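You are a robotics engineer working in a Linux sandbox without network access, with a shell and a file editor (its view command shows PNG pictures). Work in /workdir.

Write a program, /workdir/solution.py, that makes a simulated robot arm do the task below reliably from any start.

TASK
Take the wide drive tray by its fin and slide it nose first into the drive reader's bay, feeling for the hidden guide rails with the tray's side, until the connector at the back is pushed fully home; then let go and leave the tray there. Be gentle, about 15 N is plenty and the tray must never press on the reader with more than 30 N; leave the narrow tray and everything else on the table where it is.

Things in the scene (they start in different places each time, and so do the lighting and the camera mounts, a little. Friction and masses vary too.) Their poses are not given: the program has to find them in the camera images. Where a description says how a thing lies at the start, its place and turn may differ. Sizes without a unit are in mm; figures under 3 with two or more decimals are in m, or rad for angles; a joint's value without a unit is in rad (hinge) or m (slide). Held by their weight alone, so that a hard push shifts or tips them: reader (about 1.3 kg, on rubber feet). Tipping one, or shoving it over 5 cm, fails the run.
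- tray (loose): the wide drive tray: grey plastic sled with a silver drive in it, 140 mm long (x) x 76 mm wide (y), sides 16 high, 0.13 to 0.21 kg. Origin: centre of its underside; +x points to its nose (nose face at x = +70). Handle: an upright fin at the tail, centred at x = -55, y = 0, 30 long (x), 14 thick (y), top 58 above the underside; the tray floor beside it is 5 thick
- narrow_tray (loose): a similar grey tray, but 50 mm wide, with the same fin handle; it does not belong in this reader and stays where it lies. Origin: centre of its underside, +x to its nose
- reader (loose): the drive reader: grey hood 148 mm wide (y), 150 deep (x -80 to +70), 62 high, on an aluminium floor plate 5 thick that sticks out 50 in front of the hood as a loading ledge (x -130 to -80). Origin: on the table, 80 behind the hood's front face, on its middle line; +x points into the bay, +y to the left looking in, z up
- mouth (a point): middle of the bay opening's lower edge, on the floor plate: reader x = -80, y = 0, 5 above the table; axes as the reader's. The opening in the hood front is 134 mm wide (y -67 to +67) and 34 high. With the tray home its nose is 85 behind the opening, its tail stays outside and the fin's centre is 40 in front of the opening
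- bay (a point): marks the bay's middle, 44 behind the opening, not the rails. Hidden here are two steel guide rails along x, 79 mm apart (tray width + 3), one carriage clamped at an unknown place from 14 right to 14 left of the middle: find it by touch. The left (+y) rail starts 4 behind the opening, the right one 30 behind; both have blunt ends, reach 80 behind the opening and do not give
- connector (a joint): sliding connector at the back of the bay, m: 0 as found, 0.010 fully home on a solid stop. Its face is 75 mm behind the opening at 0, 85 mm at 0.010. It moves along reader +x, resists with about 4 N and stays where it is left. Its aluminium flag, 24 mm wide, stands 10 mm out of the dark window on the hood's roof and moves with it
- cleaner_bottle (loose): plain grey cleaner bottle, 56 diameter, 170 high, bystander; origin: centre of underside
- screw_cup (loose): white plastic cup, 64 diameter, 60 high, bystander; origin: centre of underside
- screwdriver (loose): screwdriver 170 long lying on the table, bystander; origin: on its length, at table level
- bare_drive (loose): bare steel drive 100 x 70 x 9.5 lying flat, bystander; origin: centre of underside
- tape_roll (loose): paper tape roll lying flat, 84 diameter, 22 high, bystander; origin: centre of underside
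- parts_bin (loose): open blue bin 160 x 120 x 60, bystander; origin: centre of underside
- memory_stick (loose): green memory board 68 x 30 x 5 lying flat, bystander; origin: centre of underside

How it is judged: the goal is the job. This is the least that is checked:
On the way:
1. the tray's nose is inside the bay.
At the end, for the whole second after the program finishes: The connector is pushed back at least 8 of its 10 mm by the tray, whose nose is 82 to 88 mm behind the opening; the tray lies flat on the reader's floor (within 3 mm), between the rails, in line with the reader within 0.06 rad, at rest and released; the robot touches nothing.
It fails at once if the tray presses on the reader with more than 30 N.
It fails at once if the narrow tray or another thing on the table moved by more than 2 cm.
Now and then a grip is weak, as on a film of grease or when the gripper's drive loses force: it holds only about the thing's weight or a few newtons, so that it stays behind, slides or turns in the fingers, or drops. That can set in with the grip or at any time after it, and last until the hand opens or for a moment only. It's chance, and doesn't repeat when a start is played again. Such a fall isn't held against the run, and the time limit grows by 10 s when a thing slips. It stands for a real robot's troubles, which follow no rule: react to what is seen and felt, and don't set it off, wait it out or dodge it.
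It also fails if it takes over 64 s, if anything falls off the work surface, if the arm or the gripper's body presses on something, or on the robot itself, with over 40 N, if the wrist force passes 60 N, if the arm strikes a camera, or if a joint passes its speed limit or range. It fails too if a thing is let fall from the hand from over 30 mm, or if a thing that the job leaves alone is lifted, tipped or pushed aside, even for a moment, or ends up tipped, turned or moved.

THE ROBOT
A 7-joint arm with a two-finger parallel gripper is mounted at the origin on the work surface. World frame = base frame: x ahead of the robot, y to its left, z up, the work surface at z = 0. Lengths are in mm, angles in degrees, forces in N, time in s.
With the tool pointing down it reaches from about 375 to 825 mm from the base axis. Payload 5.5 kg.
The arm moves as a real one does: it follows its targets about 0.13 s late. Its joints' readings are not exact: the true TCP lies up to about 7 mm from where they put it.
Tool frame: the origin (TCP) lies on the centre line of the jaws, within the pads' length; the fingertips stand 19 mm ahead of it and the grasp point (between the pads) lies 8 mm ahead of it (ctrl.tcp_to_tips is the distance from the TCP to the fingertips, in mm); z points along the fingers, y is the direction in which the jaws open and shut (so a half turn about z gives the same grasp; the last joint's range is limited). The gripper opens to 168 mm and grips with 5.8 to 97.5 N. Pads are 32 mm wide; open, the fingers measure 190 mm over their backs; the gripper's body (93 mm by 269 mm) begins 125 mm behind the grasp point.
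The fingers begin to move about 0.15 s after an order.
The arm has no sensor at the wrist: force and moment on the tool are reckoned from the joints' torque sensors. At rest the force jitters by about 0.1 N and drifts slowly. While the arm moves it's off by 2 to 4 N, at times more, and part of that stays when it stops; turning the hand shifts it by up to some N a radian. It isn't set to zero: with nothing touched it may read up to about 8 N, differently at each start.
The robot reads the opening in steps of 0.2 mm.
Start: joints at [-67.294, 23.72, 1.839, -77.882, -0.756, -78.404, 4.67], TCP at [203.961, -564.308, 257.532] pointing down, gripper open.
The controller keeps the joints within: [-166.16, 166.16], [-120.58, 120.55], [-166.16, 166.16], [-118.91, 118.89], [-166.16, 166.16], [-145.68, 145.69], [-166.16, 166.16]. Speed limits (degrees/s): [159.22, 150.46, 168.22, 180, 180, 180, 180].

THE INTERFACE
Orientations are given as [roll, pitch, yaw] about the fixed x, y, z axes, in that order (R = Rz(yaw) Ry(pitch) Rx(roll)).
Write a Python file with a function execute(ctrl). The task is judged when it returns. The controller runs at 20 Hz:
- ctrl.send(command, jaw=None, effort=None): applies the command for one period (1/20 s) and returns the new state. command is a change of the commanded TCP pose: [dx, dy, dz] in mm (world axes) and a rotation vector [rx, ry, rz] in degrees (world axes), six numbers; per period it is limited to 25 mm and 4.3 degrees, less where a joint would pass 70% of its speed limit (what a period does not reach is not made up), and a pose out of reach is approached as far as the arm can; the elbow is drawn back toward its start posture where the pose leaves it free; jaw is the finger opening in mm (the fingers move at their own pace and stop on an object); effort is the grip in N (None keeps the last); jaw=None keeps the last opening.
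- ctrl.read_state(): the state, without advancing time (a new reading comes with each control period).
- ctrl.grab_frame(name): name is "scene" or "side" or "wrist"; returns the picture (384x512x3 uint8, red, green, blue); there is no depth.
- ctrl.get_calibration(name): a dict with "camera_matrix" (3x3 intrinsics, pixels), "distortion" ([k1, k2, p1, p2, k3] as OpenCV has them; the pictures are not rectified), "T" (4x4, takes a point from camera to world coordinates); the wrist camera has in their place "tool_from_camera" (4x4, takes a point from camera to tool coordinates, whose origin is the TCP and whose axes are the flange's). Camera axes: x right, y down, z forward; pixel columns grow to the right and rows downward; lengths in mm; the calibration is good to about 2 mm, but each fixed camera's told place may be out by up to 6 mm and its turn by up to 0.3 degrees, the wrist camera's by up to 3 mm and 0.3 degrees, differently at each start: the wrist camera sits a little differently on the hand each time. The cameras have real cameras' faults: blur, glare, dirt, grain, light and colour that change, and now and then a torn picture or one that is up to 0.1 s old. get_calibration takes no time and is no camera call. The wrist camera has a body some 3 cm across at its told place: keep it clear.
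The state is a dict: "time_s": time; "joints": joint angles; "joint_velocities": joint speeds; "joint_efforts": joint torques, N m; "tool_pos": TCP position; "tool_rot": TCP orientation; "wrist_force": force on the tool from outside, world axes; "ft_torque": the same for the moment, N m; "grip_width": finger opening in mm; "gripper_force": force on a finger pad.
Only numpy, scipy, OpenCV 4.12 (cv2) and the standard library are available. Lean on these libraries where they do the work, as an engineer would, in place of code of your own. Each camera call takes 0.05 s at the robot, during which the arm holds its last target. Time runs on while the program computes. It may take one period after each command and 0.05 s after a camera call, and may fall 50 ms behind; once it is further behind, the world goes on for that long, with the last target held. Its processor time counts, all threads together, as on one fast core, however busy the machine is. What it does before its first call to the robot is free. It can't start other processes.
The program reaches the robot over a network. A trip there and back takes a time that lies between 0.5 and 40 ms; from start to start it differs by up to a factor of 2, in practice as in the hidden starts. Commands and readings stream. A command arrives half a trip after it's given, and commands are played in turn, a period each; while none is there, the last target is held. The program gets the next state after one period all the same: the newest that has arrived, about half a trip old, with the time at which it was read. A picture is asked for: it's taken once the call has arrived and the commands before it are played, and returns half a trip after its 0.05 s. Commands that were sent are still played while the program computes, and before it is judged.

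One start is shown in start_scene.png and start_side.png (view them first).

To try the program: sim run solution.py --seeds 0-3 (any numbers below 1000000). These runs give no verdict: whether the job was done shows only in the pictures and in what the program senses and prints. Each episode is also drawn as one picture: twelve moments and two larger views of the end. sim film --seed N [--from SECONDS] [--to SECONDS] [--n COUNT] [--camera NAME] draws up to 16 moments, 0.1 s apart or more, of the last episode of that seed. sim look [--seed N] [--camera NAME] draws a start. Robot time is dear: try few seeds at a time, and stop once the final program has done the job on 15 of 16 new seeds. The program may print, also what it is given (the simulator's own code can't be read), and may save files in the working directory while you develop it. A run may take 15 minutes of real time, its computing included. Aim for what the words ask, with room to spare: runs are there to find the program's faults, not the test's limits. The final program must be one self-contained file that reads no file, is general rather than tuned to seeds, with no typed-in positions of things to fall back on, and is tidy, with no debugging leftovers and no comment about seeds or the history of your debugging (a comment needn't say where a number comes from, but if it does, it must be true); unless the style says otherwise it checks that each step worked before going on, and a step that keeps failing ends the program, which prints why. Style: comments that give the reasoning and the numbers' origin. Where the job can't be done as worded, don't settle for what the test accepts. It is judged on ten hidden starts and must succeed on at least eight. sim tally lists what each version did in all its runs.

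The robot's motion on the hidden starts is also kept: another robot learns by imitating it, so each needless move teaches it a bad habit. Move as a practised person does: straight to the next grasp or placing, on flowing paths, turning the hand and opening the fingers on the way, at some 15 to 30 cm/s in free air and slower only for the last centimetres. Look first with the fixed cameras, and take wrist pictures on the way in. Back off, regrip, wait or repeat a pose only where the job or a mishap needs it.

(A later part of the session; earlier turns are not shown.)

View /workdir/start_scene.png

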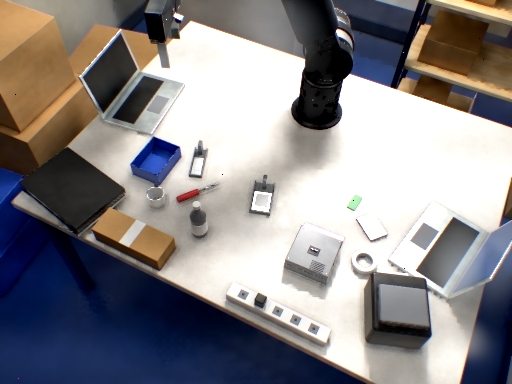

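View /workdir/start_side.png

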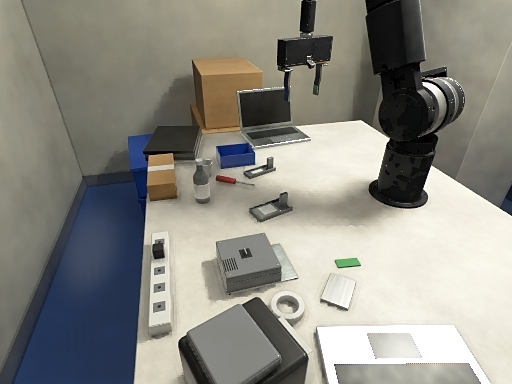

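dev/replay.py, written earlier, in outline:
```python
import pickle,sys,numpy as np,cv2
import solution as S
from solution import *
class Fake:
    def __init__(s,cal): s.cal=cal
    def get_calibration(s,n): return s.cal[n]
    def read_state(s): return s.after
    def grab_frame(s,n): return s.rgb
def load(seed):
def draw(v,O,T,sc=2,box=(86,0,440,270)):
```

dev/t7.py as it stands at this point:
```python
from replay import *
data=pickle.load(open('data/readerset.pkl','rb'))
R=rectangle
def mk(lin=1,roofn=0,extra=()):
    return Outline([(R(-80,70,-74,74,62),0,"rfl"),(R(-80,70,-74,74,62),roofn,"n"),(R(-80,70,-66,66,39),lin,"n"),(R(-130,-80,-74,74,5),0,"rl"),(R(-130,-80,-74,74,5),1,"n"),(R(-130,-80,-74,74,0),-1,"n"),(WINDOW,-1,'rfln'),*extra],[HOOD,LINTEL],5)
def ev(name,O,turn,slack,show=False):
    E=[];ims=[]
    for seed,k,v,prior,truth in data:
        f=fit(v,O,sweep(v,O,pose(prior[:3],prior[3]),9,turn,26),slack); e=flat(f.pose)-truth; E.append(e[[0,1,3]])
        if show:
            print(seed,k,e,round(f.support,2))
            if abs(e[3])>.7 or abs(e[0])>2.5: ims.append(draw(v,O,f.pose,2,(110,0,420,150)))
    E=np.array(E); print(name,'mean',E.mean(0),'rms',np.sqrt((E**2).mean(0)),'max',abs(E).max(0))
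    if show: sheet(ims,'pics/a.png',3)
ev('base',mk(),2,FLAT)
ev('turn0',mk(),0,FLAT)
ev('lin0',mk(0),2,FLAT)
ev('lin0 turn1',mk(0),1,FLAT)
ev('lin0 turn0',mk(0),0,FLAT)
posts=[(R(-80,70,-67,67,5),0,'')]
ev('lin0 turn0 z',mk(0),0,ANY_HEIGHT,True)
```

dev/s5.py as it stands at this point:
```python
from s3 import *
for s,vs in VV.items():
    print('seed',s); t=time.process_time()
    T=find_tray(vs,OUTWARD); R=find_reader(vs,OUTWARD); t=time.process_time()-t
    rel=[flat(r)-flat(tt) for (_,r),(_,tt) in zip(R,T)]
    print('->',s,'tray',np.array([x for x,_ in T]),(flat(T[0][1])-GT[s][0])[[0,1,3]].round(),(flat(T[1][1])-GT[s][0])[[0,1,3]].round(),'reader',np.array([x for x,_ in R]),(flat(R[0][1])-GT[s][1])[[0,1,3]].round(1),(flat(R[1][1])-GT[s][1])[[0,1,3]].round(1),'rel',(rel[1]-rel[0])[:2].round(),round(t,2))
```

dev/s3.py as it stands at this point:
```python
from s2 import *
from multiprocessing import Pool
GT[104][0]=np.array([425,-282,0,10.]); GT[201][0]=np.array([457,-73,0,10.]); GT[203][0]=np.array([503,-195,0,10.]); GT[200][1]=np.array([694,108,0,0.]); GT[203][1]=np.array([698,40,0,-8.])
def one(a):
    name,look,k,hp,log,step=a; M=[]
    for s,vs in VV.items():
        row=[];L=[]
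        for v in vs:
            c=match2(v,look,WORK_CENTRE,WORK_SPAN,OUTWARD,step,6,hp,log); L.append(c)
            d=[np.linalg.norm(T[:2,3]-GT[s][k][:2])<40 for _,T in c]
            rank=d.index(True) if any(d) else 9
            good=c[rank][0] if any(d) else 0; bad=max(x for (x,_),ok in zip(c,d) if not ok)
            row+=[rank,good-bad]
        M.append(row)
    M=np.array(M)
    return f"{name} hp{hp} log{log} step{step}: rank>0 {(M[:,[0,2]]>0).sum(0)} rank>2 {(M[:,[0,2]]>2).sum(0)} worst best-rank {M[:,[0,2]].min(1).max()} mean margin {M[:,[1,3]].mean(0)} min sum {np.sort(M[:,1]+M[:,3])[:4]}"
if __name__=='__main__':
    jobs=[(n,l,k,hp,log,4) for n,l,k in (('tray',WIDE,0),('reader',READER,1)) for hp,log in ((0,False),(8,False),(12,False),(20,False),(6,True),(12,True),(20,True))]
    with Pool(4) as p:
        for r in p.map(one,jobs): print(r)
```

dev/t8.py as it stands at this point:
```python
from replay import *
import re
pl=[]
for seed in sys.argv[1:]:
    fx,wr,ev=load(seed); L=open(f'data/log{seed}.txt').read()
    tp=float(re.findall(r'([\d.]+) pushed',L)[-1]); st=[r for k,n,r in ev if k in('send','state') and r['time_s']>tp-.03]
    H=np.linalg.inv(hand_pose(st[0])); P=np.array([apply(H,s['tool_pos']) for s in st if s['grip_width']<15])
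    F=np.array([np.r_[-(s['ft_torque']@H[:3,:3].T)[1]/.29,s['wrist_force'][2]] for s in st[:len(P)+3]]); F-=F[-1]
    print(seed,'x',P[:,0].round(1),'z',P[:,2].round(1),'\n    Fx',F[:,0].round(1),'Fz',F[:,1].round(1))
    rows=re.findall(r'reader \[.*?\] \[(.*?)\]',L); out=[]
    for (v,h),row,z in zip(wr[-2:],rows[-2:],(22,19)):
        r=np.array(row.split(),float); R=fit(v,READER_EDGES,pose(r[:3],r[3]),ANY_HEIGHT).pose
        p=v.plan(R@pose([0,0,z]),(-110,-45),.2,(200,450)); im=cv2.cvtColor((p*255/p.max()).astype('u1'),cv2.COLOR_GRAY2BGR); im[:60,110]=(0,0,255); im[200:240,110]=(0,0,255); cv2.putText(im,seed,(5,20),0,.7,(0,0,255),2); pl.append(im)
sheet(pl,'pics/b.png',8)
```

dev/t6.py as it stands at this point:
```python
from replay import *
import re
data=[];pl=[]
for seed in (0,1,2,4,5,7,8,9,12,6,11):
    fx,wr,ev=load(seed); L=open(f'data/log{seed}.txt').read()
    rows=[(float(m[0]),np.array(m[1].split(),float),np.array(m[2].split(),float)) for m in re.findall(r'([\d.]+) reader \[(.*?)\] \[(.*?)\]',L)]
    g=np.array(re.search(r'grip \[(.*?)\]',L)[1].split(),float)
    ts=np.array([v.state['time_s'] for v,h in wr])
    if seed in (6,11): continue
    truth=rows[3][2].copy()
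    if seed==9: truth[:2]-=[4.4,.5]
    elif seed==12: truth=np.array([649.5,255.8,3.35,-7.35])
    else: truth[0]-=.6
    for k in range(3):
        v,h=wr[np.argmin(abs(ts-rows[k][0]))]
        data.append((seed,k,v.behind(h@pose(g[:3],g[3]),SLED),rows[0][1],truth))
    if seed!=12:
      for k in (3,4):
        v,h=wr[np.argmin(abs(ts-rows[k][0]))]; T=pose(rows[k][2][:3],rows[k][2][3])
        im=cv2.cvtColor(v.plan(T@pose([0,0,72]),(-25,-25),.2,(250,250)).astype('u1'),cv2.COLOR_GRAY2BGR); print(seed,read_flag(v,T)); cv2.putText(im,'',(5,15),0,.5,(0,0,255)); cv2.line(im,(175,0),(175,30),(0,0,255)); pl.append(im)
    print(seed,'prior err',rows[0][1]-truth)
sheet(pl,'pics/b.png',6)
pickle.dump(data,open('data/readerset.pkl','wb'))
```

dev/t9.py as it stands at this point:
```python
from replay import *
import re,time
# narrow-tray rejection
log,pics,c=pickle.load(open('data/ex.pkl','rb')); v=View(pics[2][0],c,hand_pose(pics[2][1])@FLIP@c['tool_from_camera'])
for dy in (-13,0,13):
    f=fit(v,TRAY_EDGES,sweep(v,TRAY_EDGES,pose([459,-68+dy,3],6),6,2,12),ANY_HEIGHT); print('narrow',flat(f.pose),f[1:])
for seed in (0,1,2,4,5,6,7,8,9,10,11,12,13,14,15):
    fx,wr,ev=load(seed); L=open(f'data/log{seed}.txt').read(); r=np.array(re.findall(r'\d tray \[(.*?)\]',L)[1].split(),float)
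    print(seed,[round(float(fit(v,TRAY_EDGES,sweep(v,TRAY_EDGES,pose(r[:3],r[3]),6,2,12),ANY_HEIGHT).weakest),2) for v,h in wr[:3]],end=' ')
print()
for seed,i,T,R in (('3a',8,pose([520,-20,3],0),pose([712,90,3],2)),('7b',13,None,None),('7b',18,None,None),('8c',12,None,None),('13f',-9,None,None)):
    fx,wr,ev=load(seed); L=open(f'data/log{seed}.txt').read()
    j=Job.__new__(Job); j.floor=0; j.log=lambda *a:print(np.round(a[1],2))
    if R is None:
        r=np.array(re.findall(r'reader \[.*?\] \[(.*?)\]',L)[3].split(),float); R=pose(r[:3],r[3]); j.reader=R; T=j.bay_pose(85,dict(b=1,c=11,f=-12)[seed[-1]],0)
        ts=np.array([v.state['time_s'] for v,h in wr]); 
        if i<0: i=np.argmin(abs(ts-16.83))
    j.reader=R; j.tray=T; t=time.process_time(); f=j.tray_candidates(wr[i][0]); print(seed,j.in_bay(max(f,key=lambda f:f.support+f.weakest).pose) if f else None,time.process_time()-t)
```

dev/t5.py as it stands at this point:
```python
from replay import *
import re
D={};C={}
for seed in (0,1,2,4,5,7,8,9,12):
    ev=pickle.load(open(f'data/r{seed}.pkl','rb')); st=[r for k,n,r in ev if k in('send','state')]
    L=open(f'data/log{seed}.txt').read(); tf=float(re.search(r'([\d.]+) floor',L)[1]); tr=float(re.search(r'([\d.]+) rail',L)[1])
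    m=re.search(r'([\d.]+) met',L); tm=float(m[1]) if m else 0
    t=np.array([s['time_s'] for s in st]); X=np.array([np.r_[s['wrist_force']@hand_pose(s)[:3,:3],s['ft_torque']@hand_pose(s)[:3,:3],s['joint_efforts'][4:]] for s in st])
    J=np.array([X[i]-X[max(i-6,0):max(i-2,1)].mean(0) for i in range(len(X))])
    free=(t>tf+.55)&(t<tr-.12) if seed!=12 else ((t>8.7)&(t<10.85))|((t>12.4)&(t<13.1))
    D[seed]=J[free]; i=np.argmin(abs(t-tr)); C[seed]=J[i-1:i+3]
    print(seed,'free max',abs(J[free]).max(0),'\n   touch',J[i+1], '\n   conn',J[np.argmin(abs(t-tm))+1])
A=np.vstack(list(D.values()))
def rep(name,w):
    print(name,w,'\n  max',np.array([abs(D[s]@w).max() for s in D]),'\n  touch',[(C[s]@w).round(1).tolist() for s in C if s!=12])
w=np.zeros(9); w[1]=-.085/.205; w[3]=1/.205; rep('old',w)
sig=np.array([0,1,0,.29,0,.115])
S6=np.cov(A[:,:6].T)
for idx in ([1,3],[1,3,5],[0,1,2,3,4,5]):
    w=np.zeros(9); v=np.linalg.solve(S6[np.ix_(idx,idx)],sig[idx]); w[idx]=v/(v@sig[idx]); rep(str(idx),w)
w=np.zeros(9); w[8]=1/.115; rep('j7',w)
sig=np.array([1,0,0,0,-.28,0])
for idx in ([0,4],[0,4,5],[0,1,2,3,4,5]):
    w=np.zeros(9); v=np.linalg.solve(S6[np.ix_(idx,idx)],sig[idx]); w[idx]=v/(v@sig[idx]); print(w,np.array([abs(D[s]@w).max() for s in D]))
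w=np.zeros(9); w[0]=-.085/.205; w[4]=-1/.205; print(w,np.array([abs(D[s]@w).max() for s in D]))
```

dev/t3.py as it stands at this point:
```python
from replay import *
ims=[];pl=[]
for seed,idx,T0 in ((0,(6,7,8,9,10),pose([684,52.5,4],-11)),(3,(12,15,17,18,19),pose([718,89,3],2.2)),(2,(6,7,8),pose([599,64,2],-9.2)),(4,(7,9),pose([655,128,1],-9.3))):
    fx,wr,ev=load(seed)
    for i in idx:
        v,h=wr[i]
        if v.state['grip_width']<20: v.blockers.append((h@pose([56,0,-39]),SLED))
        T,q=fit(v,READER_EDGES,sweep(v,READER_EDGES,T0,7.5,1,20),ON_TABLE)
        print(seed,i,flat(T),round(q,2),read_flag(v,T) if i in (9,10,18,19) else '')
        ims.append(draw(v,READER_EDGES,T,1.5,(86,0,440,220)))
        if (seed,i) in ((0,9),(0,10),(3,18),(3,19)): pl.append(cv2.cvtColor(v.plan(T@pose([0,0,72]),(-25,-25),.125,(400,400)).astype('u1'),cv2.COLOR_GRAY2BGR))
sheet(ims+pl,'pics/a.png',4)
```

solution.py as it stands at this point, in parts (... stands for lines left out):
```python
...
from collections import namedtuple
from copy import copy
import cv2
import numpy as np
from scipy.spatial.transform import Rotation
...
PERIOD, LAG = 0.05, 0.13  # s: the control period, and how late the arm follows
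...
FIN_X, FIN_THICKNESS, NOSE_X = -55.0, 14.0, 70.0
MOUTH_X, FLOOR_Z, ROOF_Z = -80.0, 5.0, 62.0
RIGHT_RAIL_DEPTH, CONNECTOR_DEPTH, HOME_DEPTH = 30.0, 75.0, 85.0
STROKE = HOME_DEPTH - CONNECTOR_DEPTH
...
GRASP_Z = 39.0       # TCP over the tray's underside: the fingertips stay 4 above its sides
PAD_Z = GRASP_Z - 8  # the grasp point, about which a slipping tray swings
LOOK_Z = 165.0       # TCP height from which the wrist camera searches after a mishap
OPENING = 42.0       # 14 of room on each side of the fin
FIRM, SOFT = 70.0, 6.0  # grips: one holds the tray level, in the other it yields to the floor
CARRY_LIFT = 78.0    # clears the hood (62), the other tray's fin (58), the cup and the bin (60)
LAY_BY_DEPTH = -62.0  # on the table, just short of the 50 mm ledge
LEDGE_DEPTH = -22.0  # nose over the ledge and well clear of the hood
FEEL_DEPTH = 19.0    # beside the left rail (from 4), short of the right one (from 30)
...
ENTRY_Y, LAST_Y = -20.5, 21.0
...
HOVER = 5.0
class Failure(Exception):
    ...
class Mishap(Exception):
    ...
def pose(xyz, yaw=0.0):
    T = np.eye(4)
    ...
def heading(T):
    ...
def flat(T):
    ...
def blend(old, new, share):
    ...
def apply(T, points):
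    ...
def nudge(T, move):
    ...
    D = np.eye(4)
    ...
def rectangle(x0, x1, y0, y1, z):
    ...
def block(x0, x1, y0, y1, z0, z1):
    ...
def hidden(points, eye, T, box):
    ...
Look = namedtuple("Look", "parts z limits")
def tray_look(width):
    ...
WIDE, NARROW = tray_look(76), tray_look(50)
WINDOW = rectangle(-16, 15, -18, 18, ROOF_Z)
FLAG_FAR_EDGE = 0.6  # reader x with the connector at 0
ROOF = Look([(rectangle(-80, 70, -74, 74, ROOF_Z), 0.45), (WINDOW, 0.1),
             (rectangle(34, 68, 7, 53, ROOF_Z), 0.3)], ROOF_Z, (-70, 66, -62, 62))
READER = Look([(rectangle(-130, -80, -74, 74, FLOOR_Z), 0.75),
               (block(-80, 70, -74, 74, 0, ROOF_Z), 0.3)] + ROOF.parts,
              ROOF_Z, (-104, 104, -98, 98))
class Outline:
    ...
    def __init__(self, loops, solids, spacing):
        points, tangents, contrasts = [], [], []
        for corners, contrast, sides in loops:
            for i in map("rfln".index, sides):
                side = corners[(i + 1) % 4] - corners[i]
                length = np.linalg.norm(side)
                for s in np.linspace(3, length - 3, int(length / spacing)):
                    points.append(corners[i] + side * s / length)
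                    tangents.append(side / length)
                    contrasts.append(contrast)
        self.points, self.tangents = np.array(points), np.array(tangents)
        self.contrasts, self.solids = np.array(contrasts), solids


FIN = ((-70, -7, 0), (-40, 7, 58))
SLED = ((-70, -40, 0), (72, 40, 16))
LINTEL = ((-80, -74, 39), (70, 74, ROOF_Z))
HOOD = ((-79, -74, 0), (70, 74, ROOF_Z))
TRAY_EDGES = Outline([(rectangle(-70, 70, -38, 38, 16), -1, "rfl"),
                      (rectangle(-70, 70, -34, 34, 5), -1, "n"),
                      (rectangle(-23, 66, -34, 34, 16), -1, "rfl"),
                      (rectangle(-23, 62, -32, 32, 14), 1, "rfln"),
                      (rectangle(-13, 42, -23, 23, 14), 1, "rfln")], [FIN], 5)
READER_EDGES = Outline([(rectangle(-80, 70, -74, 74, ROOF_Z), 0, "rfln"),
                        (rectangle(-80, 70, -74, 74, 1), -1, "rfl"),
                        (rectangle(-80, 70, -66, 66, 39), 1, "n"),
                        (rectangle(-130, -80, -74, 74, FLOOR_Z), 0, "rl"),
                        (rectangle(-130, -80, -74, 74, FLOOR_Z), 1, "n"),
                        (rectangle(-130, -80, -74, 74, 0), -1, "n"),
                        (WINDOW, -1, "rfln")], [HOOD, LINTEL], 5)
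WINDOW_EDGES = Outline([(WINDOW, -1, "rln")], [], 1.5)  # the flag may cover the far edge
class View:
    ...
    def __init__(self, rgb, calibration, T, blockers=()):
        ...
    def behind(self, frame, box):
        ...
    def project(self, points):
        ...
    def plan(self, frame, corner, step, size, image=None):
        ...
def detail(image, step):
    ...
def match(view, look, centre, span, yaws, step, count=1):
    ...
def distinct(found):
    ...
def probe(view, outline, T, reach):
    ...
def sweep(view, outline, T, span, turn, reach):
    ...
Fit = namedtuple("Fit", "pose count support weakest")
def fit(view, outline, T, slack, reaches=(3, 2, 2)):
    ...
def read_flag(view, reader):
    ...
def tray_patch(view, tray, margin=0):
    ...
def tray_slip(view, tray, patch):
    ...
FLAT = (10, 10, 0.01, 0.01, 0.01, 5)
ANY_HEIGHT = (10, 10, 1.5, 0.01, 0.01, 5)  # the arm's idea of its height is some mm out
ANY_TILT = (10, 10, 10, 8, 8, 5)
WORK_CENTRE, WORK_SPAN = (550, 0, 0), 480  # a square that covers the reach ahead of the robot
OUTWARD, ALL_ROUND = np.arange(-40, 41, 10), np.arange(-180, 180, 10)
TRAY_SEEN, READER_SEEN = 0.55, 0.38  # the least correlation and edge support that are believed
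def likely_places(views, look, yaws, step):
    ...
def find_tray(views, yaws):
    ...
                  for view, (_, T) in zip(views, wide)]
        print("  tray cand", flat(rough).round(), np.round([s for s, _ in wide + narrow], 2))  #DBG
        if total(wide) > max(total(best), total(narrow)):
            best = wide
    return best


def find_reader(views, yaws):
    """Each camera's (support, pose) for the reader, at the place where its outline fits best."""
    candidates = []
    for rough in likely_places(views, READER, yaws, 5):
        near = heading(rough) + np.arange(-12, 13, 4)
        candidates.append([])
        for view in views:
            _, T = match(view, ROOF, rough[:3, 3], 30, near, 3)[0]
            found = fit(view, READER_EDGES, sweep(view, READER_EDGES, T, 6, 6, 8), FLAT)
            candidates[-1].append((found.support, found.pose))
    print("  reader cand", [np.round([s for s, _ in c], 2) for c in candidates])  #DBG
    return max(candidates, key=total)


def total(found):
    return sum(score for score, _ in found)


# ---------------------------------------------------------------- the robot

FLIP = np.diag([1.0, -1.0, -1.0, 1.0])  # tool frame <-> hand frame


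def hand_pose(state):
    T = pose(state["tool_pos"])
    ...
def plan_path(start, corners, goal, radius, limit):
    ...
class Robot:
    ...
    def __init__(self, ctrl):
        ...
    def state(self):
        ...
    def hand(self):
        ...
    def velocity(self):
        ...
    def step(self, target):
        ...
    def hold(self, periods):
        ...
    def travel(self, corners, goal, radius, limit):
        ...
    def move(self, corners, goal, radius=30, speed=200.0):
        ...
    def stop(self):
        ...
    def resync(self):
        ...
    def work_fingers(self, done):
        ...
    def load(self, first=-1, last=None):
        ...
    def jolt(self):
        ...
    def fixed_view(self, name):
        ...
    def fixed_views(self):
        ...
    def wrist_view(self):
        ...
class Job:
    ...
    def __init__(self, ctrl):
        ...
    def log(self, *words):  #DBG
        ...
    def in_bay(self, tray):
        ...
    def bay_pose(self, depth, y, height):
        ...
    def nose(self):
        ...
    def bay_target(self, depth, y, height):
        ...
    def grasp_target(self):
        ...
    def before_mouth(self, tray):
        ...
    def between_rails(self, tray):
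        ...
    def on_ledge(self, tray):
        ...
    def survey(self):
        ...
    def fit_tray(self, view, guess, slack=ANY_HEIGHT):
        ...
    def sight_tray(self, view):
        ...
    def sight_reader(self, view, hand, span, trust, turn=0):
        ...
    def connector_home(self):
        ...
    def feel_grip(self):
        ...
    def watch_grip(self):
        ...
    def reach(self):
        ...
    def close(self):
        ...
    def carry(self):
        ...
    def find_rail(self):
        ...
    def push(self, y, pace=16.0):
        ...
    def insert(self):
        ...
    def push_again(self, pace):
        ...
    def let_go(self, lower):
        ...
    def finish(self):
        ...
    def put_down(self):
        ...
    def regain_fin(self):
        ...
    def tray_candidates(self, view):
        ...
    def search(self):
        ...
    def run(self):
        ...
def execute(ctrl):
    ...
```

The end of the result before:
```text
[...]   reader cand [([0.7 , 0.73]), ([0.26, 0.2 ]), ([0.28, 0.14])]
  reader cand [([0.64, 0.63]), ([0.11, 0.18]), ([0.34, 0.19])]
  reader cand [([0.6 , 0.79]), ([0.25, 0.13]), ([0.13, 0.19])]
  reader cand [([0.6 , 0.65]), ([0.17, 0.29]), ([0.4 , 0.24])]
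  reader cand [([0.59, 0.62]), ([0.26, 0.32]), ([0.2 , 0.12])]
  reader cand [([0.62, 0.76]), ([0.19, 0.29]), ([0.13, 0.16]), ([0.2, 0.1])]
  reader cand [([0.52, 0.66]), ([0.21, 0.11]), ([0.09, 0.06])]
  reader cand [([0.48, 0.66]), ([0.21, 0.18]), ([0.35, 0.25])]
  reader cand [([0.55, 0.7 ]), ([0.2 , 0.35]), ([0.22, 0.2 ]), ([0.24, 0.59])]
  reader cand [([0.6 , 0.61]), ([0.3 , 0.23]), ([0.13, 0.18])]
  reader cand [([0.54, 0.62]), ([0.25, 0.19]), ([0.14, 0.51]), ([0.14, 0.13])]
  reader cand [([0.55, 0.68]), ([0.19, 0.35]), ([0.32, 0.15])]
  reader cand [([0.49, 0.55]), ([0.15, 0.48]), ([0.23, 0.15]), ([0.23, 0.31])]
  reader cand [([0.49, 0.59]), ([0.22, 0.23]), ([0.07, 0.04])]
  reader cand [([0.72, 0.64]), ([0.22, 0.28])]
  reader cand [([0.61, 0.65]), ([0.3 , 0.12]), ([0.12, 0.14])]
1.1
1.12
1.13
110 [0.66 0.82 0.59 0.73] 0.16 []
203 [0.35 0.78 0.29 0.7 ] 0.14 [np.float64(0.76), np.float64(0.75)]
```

```bash
cd /workdir && python - <<'E'
s=open('solution.py').read()
old=s[s.index("def find_reader("):s.index("def total(")]
new='''def find_reader(views, yaws):
    """Each camera's (score, pose) for the reader.

    The score is half for the window and vent on the roof, which tell the reader from other
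    boxes, and half for the outline, which tells it from a power strip's sockets.
    """
    candidates = []
    for rough in likely_places(views, READER, yaws, 5):
        near = heading(rough) + np.arange(-12, 13, 6)
        candidates.append([])
        for view in views:
            roof, T = match(view, ROOF, rough[:3, 3], 30, near, 3)[0]
            found = fit(view, READER_EDGES, sweep(view, READER_EDGES, T, 6, 6, 8), FLAT)
            candidates[-1].append(((roof + found.support) / 2, found.pose))
    print("  reader cand", [np.round([s for s, _ in c], 2) for c in candidates])  #DBG
    return max(candidates, key=total)


'''
s=s.replace(old,new)
open('solution.py','w').write(s)
E
python -m cProfile -s tottime dev/s5.py > data/s5.txt; grep -A16 tottime data/s5.txt | cut -c1-150
python - <<'E'
import re,numpy as np
L=open('/workdir/data/s5.txt').read()
C=[np.array([x.split(',') for x in re.findall(r'array\(\[(.*?)\]\)',l)],float) for l in re.findall('reader cand.*',L)]
b=np.array([c[c.sum(1).argmax()] for c in C]); m=[np.sort(c.sum(1))[-1]-np.sort(c.sum(1))[-2] for c in C]
print(np.sort(b[:,0])[:6],np.sort(b[:,1])[:6],np.sort(m)[:6], max(np.sort(c[:,0])[-2] for c in C), max(np.sort(c[:,1])[-2] for c in C))
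E=np.array([x.split() for x in re.findall(r'reader \[.*?\] \[(.*?)\]',L)],float); print(np.sort(abs(E),0)[-3:])
E
```

```text
   ncalls  tottime  percall  cumtime  percall filename:lineno(function)
     7206    6.694    0.001    6.694    0.001 {matchTemplate}
    14412    4.756    0.000    4.756    0.000 {warpPerspective}
    22000    2.915    0.000    2.915    0.000 {GaussianBlur}
     1386    2.245    0.002   20.622    0.015 solution.py:211(match)
      382    1.629    0.004    4.445    0.012 solution.py:282(sweep)
     1528    1.049    0.001    3.363    0.002 solution.py:252(probe)
      382    0.861    0.002    0.895    0.002 _shape_base_impl.py:61(take_along_axis)
    16716    0.847    0.000    1.259    0.000 solution.py:52(pose)
    50512    0.523    0.000    0.523    0.000 {method 'astype' of 'numpy.ndarray' objects}
    28194    0.472    0.000    0.472    0.000 {method 'reduce' of 'numpy.ufunc' objects}
     7640    0.449    0.000    0.449    0.000 {remap}
    14412    0.312    0.000    0.312    0.000 {log}
      382    0.308    0.001    3.053    0.008 solution.py:300(fit)
    14412    0.289    0.000    5.134    0.000 solution.py:196(plan)
      128    0.236    0.002    0.236    0.002 {undistort}
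       64    0.216    0.003   15.437    0.241 solution.py:393(find_reader)
[0.49 0.54 0.54 0.56 0.56 0.59] [0.38 0.46 0.47 0.56 0.57 0.58] [0.22 0.26 0.3  0.36 0.37 0.37] 0.53 0.52
[[0.2 0.3 1.1]
 [0.3 1.1 1.4]
 [0.8 1.3 6.9]]
```

```bash
cd /workdir && sed -i 's/^TRAY_SEEN, READER_SEEN = .*/TRAY_SEEN, READER_SEEN = 0.55, 0.45  # the least scores that are believed/' solution.py && cat dev/t6.py && cat > dev/s6.py <<'E'
from replay import *
import re
for seed in list(range(0,16))+list(range(100,112)):
    try: fx,wr,ev=load(seed)
    except Exception as e: print(seed,e); continue
    L=open(f'data/log{seed}.txt').read()
    m=re.findall(r'\d tray \[(.*?)\]',L)
    if not m or not wr: continue
    t=np.array(m[0].split(),float); out=[]
    for d in ((15,-20,4),(-20,10,-4)):
        sc,T=match(wr[0][0],WIDE,[t[0]+d[0],t[1]+d[1],0],30,t[3]+d[2]+np.arange(-6,7,3),2.5)[0]
        out+=[round(sc,2),(flat(T)-t)[[0,1,3]].round(1)]
    print(seed,*out)
E
python dev/s6.py; for s in 109 111 5; do grep -E ' reader| met|flag|floor| rail' data/log$s.txt; done
```

```text
from replay import *
import re
data=[];pl=[]
for seed in (0,1,2,4,5,7,8,9,12,6,11):
    fx,wr,ev=load(seed); L=open(f'data/log{seed}.txt').read()
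    rows=[(float(m[0]),np.array(m[1].split(),float),np.array(m[2].split(),float)) for m in re.findall(r'([\d.]+) reader \[(.*?)\] \[(.*?)\]',L)]
    g=np.array(re.search(r'grip \[(.*?)\]',L)[1].split(),float)
    ts=np.array([v.state['time_s'] for v,h in wr])
    if seed in (6,11): continue
    truth=rows[3][2].copy()
    if seed==9: truth[:2]-=[4.4,.5]
    elif seed==12: truth=np.array([649.5,255.8,3.35,-7.35])
    else: truth[0]-=.6
    for k in range(3):
        v,h=wr[np.argmin(abs(ts-rows[k][0]))]
        data.append((seed,k,v.behind(h@pose(g[:3],g[3]),SLED),rows[0][1],truth))
    if seed!=12:
      for k in (3,4):
        v,h=wr[np.argmin(abs(ts-rows[k][0]))]; T=pose(rows[k][2][:3],rows[k][2][3])
        im=cv2.cvtColor(v.plan(T@pose([0,0,72]),(-25,-25),.2,(250,250)).astype('u1'),cv2.COLOR_GRAY2BGR); print(seed,read_flag(v,T)); cv2.putText(im,'',(5,15),0,.5,(0,0,255)); cv2.line(im,(175,0),(175,30),(0,0,255)); pl.append(im)
    print(seed,'prior err',rows[0][1]-truth)
sheet(pl,'pics/b.png',6)
pickle.dump(data,open('data/readerset.pkl','wb'))
0 0.54 [-0.5 -0.4 -2. ] 0.54 [ 0.7 -0.2 -1. ]
1 0.6 [ 2.1 -2.8  1. ] 0.6 [-0.1 -0.2 -1. ]
2 0.59 [ 0.5 -1.4  1. ] 0.6 [-1.1 -0.3  2. ]
3 0.5 [1.2 0.8 1. ] 0.52 [-0.8  0.7 -1. ]
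4 0.57 [ 2.  -0.3 -2. ] 0.56 [ 1.1 -0.5  2. ]
5 0.6 [ 0.6 -1.3  1. ] 0.6 [ 0.7 -1.2 -1. ]
6 0.52 [ 1.8 -0.5  1. ] 0.54 [ 0.  0. -1.]
7 0.55 [-0.5 -0.4  1. ] 0.55 [ 0.1 -1.3 -1. ]
8 0.53 [0.7 0.5 1. ] 0.54 [ 3.5  1.4 -1. ]
9 0.55 [ 0.5 -1.2  1. ] 0.55 [ 1.  -3.6  2. ]
10 0.62 [ 1.2 -1.6  1. ] 0.62 [-0.9  0.5 -1. ]
11 0.63 [ 2.6 -0.6  1. ] 0.61 [ 1.3  1.2 -1. ]
12 0.57 [ 0.3  0.8 -2. ] 0.57 [-0.7  0.4  2. ]
13 0.57 [ 1.  -0.8  1. ] 0.57 [-0.2 -1.8  2. ]
14 0.69 [-0. -0.  1.] 0.69 [ 0.6  0.6 -1. ]
15 0.59 [-0.2  2.2  1. ] 0.58 [-2.5  1.4  2. ]
100 0.57 [ 1.1 -1.6 -2. ] 0.59 [ 2. -1. -1.]
101 0.58 [1.  0.8 1. ] 0.6 [ 0.1  0.3 -1. ]
102 0.61 [-0.1  1.3  1. ] 0.59 [-0.9  0.9  2. ]
103 0.59 [-0.2 -0.1 -2. ] 0.61 [ 0.3  0.5 -1. ]
105 0.59 [ 1.4 -2.2  1. ] 0.59 [ 0.2 -1.1  2. ]
106 0.54 [ 1. -1. -2.] 0.55 [ 0.2 -0.3 -1. ]
107 0.43 [1.3 0.9 1. ] 0.47 [ 2.9 -0.4  2. ]
108 0.56 [-0.5 -0.4 -2. ] 0.56 [ 0.7 -0.2 -1. ]
109 0.56 [2.  1.4 1. ] 0.55 [ 1.3 -0.4 -1. ]
110 0.59 [-0.1  1.9  1. ] 0.57 [-1.5  2.  -1. ]
111 0.61 [1.5 0.6 1. ] 0.6 [1.9 1.3 2. ]
      reader [1.57, 1.03, 1.18, 1.13] [704.2 150.8  -0.   -4.9] 0.56 [702.6 148.7  -0.   -3.9] 0.65
     6.31 reader [706.66 133.56   2.79  -4.38] [706.88 140.75   2.79  -4.08] 0.55 [ 17.78  94.08 -79.44]
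     6.67 reader [706.79 137.87   2.79  -4.2 ] [701.24 141.18   2.79  -3.71] 0.38 [ -5.25   6.3  -94.85]
     7.78 floor -0.52 [0.7  0.57 6.08]
     8.39 reader [703.46 139.86   2.79  -3.91] [702.49 141.11   2.79  -3.78] 0.47 [ 55.25 -15.5   -4.12]
    11.09 rail 5.08 [ 0.24 -2.01  0.55]
    13.54 met 79.92
    14.36 reader [702.97 140.48   2.79  -3.85] [707.97 140.7    2.79  -3.95] 0.7 [ 2.02 -0.15 -0.92]
    14.36 flag 10.4
    15.67 reader [707.97 140.7    2.79  -3.95] [707.82 140.57   2.79  -3.88] 0.81 [-3.47 -0.28 44.47]
    15.67 flag 9.9
      reader [1.84, 1.25, 1.15, 1.05] [636.4 210.9  -0.    3.5] 0.6 [648.3 207.1  -0.    3.6] 0.62
     6.20 reader [633.3  209.56   1.43   3.58] [634.72 213.47   1.43   3.9 ] 0.41 [  0.83  78.79 -64.3 ]
     6.62 reader [634.15 211.91   1.43   3.77] [634.54 213.6    1.43   3.86] 0.37 [ -14.12   -0.1  -106.38]
     7.67 floor 0.7 [0.26 0.15 2.28]
     8.28 reader [634.38 212.92   1.43   3.82] [635.51 212.77   1.43   3.61] 0.4 [58.06  1.25 -0.56]
    11.28 rail 8.35 [-0.49 -2.17  0.37]
    13.88 met 81.83
    14.69 reader [634.95 212.85   1.43   3.72] [641.6  211.79   1.43   4.38] 0.66 [ 2.09  0.47 -1.76]
    14.69 flag 10.15
    16.00 reader [641.6  211.79   1.43   4.38] [642.35 211.64   1.43   3.94] 0.79 [-2.95 -1.31 47.38]
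    16.00 flag 9.9
      reader [1.78, 1.08, 0.97, 1.03] [575.3 120.7   0.   -4.8] 0.63 [582.9 128.7  -0.   -5.5] 0.55
     6.22 reader [579.16 125.6   -0.12  -5.16] [585.87 127.51  -0.12  -4.22] 0.51 [ -6.63 113.29 -88.13]
     6.58 reader [582.51 126.56  -0.12  -4.69] [585.65 127.32  -0.12  -4.52] 0.55 [ 13.22  -2.67 -90.51]
     7.83 floor -1.37 [1.06 0.22 4.29]
     8.45 reader [584.08 126.94  -0.12  -4.61] [582.91 124.04  -0.12  -7.36] 0.32 [54.29 -6.15 -5.66]
     9.75 rail -10.39 [ 0.66 -2.96  0.58]
    12.15 met 76.13
    12.96 reader [583.38 125.2   -0.12  -6.26] [585.67 127.08  -0.12  -4.91] 0.79 [6.44 2.39 3.82]
    12.96 flag 10.75
    14.38 reader [585.67 127.08  -0.12  -4.91] [586.09 127.02  -0.12  -5.07] 0.8 [-2.41 -8.18 48.1 ]
    14.38 flag 10.75
```

```bash
cd /workdir && cat > dev/t6.py <<'E'
from replay import *
import re
data=[]
for seed in list(range(0,16))+list(range(100,112)):
    try:
        fx,wr,ev=load(seed); L=open(f'data/log{seed}.txt').read()
        rows=[(float(m[0]),np.array(m[1].split(),float),np.array(m[2].split(),float)) for m in re.findall(r'([\d.]+) reader \[(.*?)\] \[(.*?)\]',L)]
        tg,g=re.findall(r'([\d.]+) grip \[(.*?)\]',L)[-1]; g=np.array(g.split(),float); tg=float(tg)
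        tf=float(re.findall(r'([\d.]+) flag',L)[0]); tm=float(re.findall(r'([\d.]+) rail',L)[0])
    except Exception as e: print(seed,'skip'); continue
    if seed in (9,102,103): continue
    ts=np.array([v.state['time_s'] for v,h in wr])
    truth=[r for r in rows if r[0]>=tf][0][2].copy(); truth[0]-=1
    for k,r in enumerate([r for r in rows if tg<r[0]<tm]):
        v,h=wr[np.argmin(abs(ts-r[0]))]
        data.append((seed,k,v.behind(h@pose(g[:3],g[3]),SLED),rows[0][1],truth))
    print(seed,'prior err',rows[0][1]-truth)
pickle.dump(data,open('data/readerset.pkl','wb'))
ims=[]
for seed,k,v,prior,truth in data:
    if seed in (109,111,5): ims.append(draw(v,READER_EDGES,pose(truth[:3],truth[3]),2,(110,0,420,170)))
sheet(ims,'pics/a.png',3)
E
python dev/t6.py
```

View /workdir/pics/a.png

```text
0 prior err [-3.55  0.21  0.    0.24]
1 prior err [-4.7  -2.39  0.    0.83]
2 prior err [-0.93 -2.99  0.   -0.32]
3 skip
4 prior err [-3.85  0.21  0.   -0.49]
5 prior err [-5.51 -1.48  0.   -0.25]
6 prior err [-7.84 -3.83  0.    0.2 ]
7 prior err [ 0.68 -1.12  0.   -0.56]
8 prior err [-1.07 -1.93  0.   -0.67]
10 prior err [-2.04 -0.84  0.   -0.53]
11 prior err [-3.15 -3.35  0.   -0.1 ]
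12 prior err [-2.44 -2.99  0.   -0.87]
13 prior err [-4.   -3.1   0.   -0.65]
14 prior err [-2.01  4.69  0.    0.58]
15 prior err [-2.28 -3.15  0.   -0.89]
100 prior err [-3.52 -0.71  0.   -0.05]
101 prior err [-4.12 -2.07  0.   -0.54]
104 skip
105 prior err [-2.1   0.08  0.   -0.82]
106 prior err [-0.94  1.73  0.    0.5 ]
107 prior err [-4.58 -3.39  0.   -0.37]
108 prior err [ 0.74  0.55  0.   -0.71]
109 prior err [-0.31 -7.14  0.   -0.43]
110 prior err [-3.16 -5.12  0.   -0.29]
111 prior err [-7.3  -2.23  0.   -0.8 ]
```

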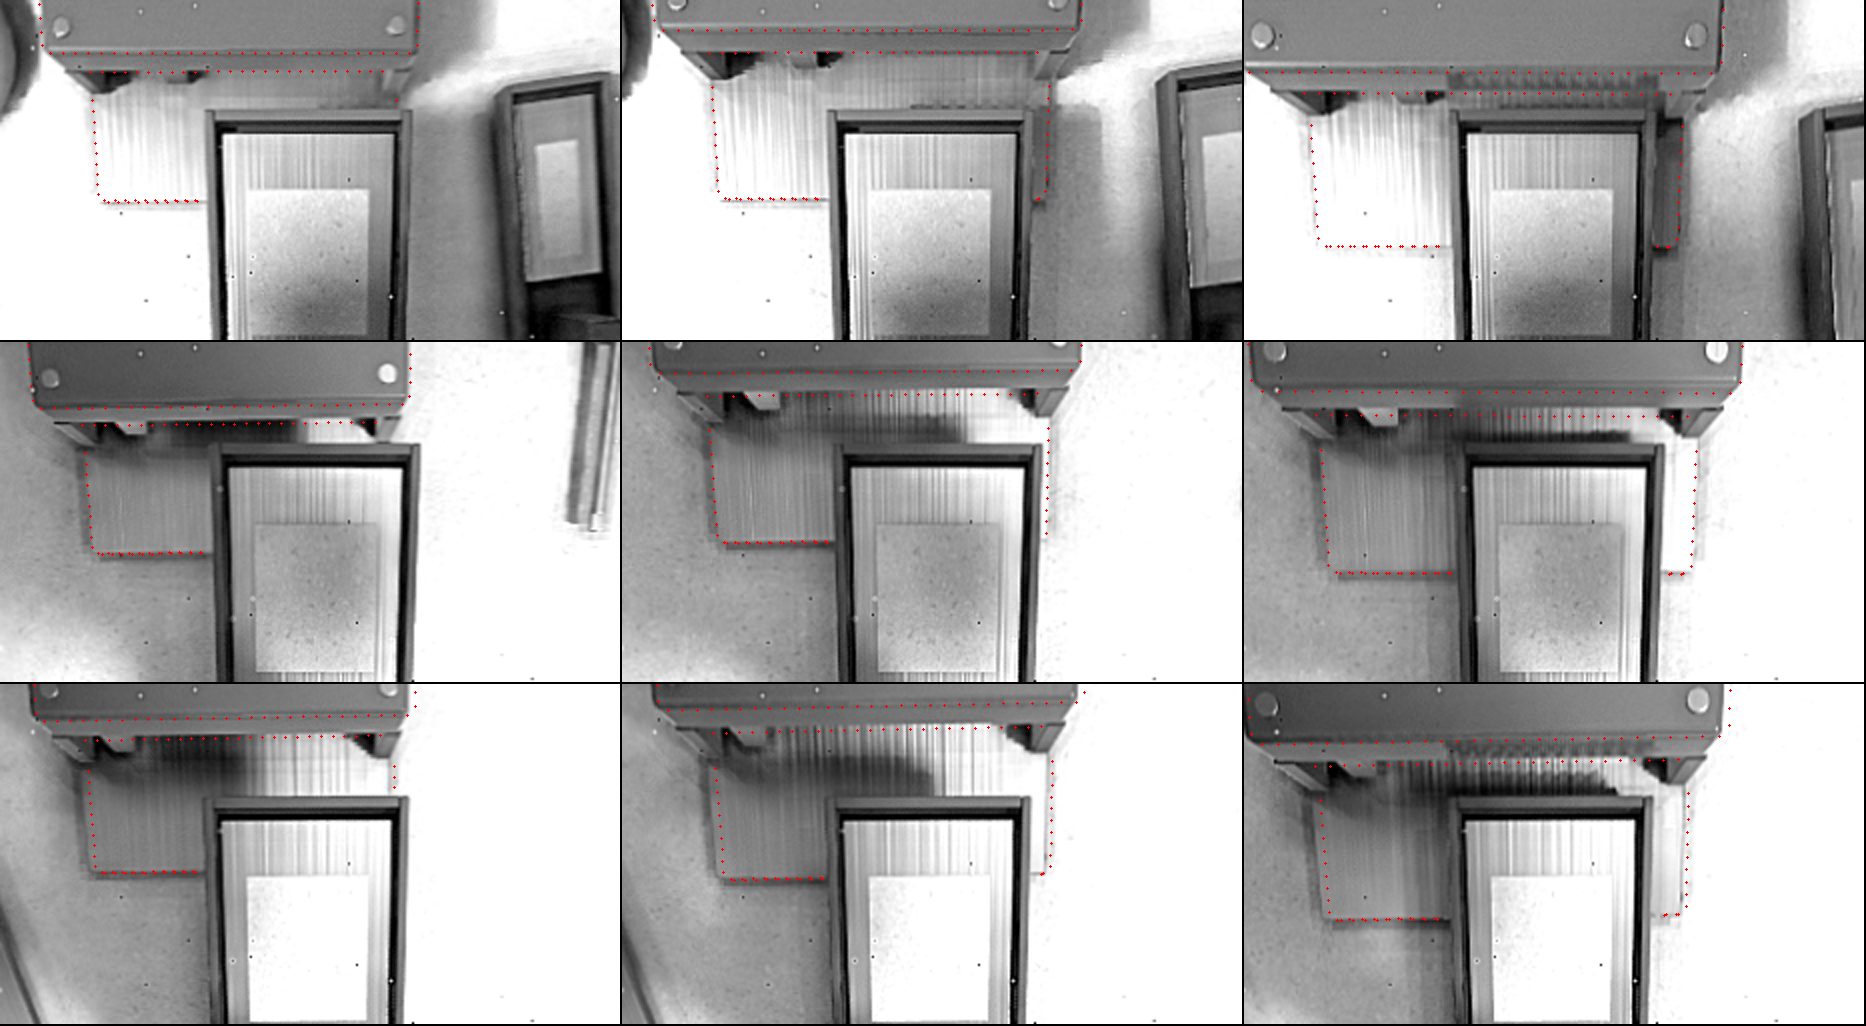

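```bash
cd /workdir && cat > dev/t7.py <<'E'
from replay import *
data=pickle.load(open('data/readerset.pkl','rb'))
R=rectangle
def front(y,z0,z1): return np.array([[-80,-y,z0],[-80,-y,z1],[-80,y,z1],[-80,y,z0]],float)
def mk(lin=1,roofn=0,extra=()):
    L=[(R(-80,70,-74,74,62),0,"rfl"),(R(-80,70,-74,74,62),roofn,"n"),(R(-80,70,-74,74,1),-1,"rfl"),(R(-130,-80,-74,74,5),0,"rl"),(R(-130,-80,-74,74,5),1,"n"),(R(-130,-80,-74,74,0),-1,"n"),(WINDOW,-1,'rfln'),*extra]
    if lin is not None: L.append((R(-80,70,-66,66,39),lin,"n"))
    return Outline(L,[HOOD,LINTEL],5)
def ev(name,O,turn=0,slack=FLAT,show=False):
    E=[];sup=[]
    for seed,k,v,prior,truth in data:
        f=fit(v,O,sweep(v,O,pose(prior[:3],prior[3]),10.5,turn,25),slack); e=flat(f.pose)-truth; E.append(e[[0,1,3]]); sup.append(f.support)
    E=np.array(E); print(name,'mean',E.mean(0),'std',E.std(0),'max',abs(E).max(0),'n>3',(abs(E[:,0])>3.5).sum(),(abs(E[:,2])>1.2).sum(),'minsup',round(min(sup),2))
ev('base',mk())
for lin in (1,0,-1,None):
  for nm,ex in (('none',()),('outer0',[(front(74,5,62),0,'rl')]),('outer-1',[(front(74,5,62),-1,'rl')]),('outer-1 inner0',[(front(74,5,62),-1,'rl'),(front(67,5,39),0,'rl')]),('outer0 x2',[(front(74,5,62),0,'rlrl')])):
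    ev(f'lin {lin} {nm}',mk(lin,0,ex))
E
python dev/t7.py
```

```text
base mean [-0.33  0.88 -0.  ] std [2.08 0.85 0.45] max [8.59 3.05 1.15] n>3 7 0 minsup 0.27
lin 1 none mean [-0.33  0.88 -0.  ] std [2.08 0.85 0.45] max [8.59 3.05 1.15] n>3 7 0 minsup 0.27
lin 1 outer0 mean [-0.05  0.7  -0.1 ] std [1.54 0.71 0.39] max [6.04 2.17 0.89] n>3 4 0 minsup 0.29
lin 1 outer-1 mean [-0.11  0.61 -0.08] std [1.69 1.12 0.39] max [6.05 4.95 0.92] n>3 5 0 minsup 0.28
lin 1 outer-1 inner0 mean [-0.28  0.96  0.01] std [1.8 1.1 0.4] max [6.07 5.09 1.1 ] n>3 6 0 minsup 0.28
lin 1 outer0 x2 mean [-0.04  0.29 -0.13] std [1.36 1.32 0.39] max [6.02 5.04 1.03] n>3 3 0 minsup 0.3
lin 0 none mean [-1.07  0.86 -0.03] std [2.6  0.92 0.44] max [6.18 2.79 1.15] n>3 17 0 minsup 0.27
lin 0 outer0 mean [ 0.04  0.71 -0.09] std [1.57 0.72 0.4 ] max [6.04 2.38 0.89] n>3 4 0 minsup 0.29
lin 0 outer-1 mean [-0.32  0.49 -0.1 ] std [2.16 1.26 0.42] max [6.22 4.92 1.12] n>3 9 0 minsup 0.27
lin 0 outer-1 inner0 mean [-0.37  0.89  0.01] std [2.15 1.24 0.44] max [6.13 5.06 1.1 ] n>3 9 0 minsup 0.28
lin 0 outer0 x2 mean [ 0.06  0.28 -0.13] std [1.49 1.34 0.39] max [6.02 5.01 1.01] n>3 3 0 minsup 0.29
lin -1 none mean [-4.08  0.87 -0.1 ] std [2.77 1.05 0.4 ] max [7.48 3.61 0.99] n>3 48 0 minsup 0.21
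lin -1 outer0 mean [-2.4   0.43 -0.14] std [2.85 1.47 0.45] max [7.56 7.16 1.28] n>3 27 1 minsup 0.26
lin -1 outer-1 mean [-3.35  0.41 -0.17] std [2.92 1.63 0.47] max [7.57 7.06 1.32] n>3 38 1 minsup 0.26
lin -1 outer-1 inner0 mean [-3.02  0.44 -0.19] std [2.89 1.57 0.39] max [7.58 6.97 0.98] n>3 34 0 minsup 0.26
lin -1 outer0 x2 mean [-1.38 -0.15 -0.29] std [2.5  1.96 0.43] max [6.9  7.13 1.4 ] n>3 14 2 minsup 0.3
lin None none mean [-3.39  1.03 -0.09] std [2.99 1.27 0.38] max [7.37 6.7  0.88] n>3 39 0 minsup 0.26
lin None outer0 mean [-1.29  0.33 -0.17] std [2.29 1.43 0.36] max [6.47 7.21 0.85] n>3 12 0 minsup 0.35
lin None outer-1 mean [-2.36  0.34 -0.18] std [2.92 1.56 0.39] max [7.4  7.18 1.11] n>3 26 0 minsup 0.3
lin None outer-1 inner0 mean [-1.93  0.4  -0.15] std [2.64 1.55 0.35] max [7.06 7.11 0.84] n>3 20 0 minsup 0.31
lin None outer0 x2 mean [-0.77  0.34 -0.25] std [1.83 1.11 0.4 ] max [6.36 5.12 1.47] n>3 6 1 minsup 0.33
```

```bash
cd /workdir && python - <<'E'
s=open('solution.py').read()
s=s.replace('''(rectangle(-80, 70, -66, 66, 39), 1, "n"),''','''(rectangle(-80, 70, -66, 66, 39), 0, "n"),
                        (HOOD_FRONT, 0, "rl"),''')
s=s.replace('''TRAY_EDGES = Outline(''','''HOOD_FRONT = np.array([[-80, -74, 5], [-80, -74, ROOF_Z], [-80, 74, ROOF_Z], [-80, 74, 5]])
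TRAY_EDGES = Outline(''')
open('solution.py','w').write(s)
E
python dev/s5.py > data/s5.txt
python - <<'E'
import re,numpy as np
L=open('/workdir/data/s5.txt').read()
C=[np.array([x.split(',') for x in re.findall(r'array\(\[(.*?)\]\)',l)],float) for l in re.findall('reader cand.*',L)]
b=np.array([c[c.sum(1).argmax()] for c in C]); m=[np.sort(c.sum(1))[-1]-np.sort(c.sum(1))[-2] for c in C]
print(np.sort(b[:,0])[:6],np.sort(b[:,1])[:6],np.sort(m)[:6], max(np.sort(c[:,0])[-2] for c in C), max(np.sort(c[:,1])[-2] for c in C))
E=np.array([x.split() for x in re.findall(r'reader \[.*?\] \[(.*?)\]',L)],float); print(np.sort(abs(E),0)[-3:])
E
cat > dev/s7.py <<'E'
from s3 import *
import io,contextlib
im=np.full((700,700,3),255,'u1')
def px(p): return np.rint(np.c_[500-p[:,1]*-1*1.2*-1*-1*-1+0, 150-p[:,0]*1.2]).astype(np.int32) if 0 else np.rint(np.c_[200-p[:,1]*1.2,100-p[:,0]*1.2]).astype(np.int32)
for s,vs in VV.items():
    with contextlib.redirect_stdout(io.StringIO()): T=find_tray(vs,OUTWARD); R=find_reader(vs,OUTWARD)
    k=0 if T[0][0]>.55 else 1; T=T[k][1]; R=R[k][1]
    c=[x for x in match(vs[k],NARROW,WORK_CENTRE,WORK_SPAN,OUTWARD,4,3) if np.linalg.norm(x[1][:3,3]-T[:3,3])>50][0]
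    N=match(vs[k],NARROW,c[1][:3,3],12,heading(c[1])+np.arange(-9,10,3),2)[0][1]
    for P,h,col in ((T,38,(255,120,0)),(N,25,(0,0,255))):
        p=apply(np.linalg.inv(R)@P,rectangle(-70,70,-h,h,0)); cv2.polylines(im,[px(p)],True,col)
cv2.polylines(im,[px(rectangle(-130,70,-74,74,0)),px(rectangle(-242,-100,-58.5,17.5,0))],True,(0,0,0),2)
cv2.imwrite('pics/a.png',im)
E
python dev/s7.py
```

View /workdir/pics/a.png

```text
[0.49 0.54 0.55 0.55 0.57 0.58] [0.37 0.47 0.48 0.57 0.57 0.58] [0.25 0.27 0.32 0.38 0.38 0.39] 0.53 0.52
[[0.2 0.8 1.1]
 [0.7 1.3 1.8]
 [0.8 3.4 6.9]]
```

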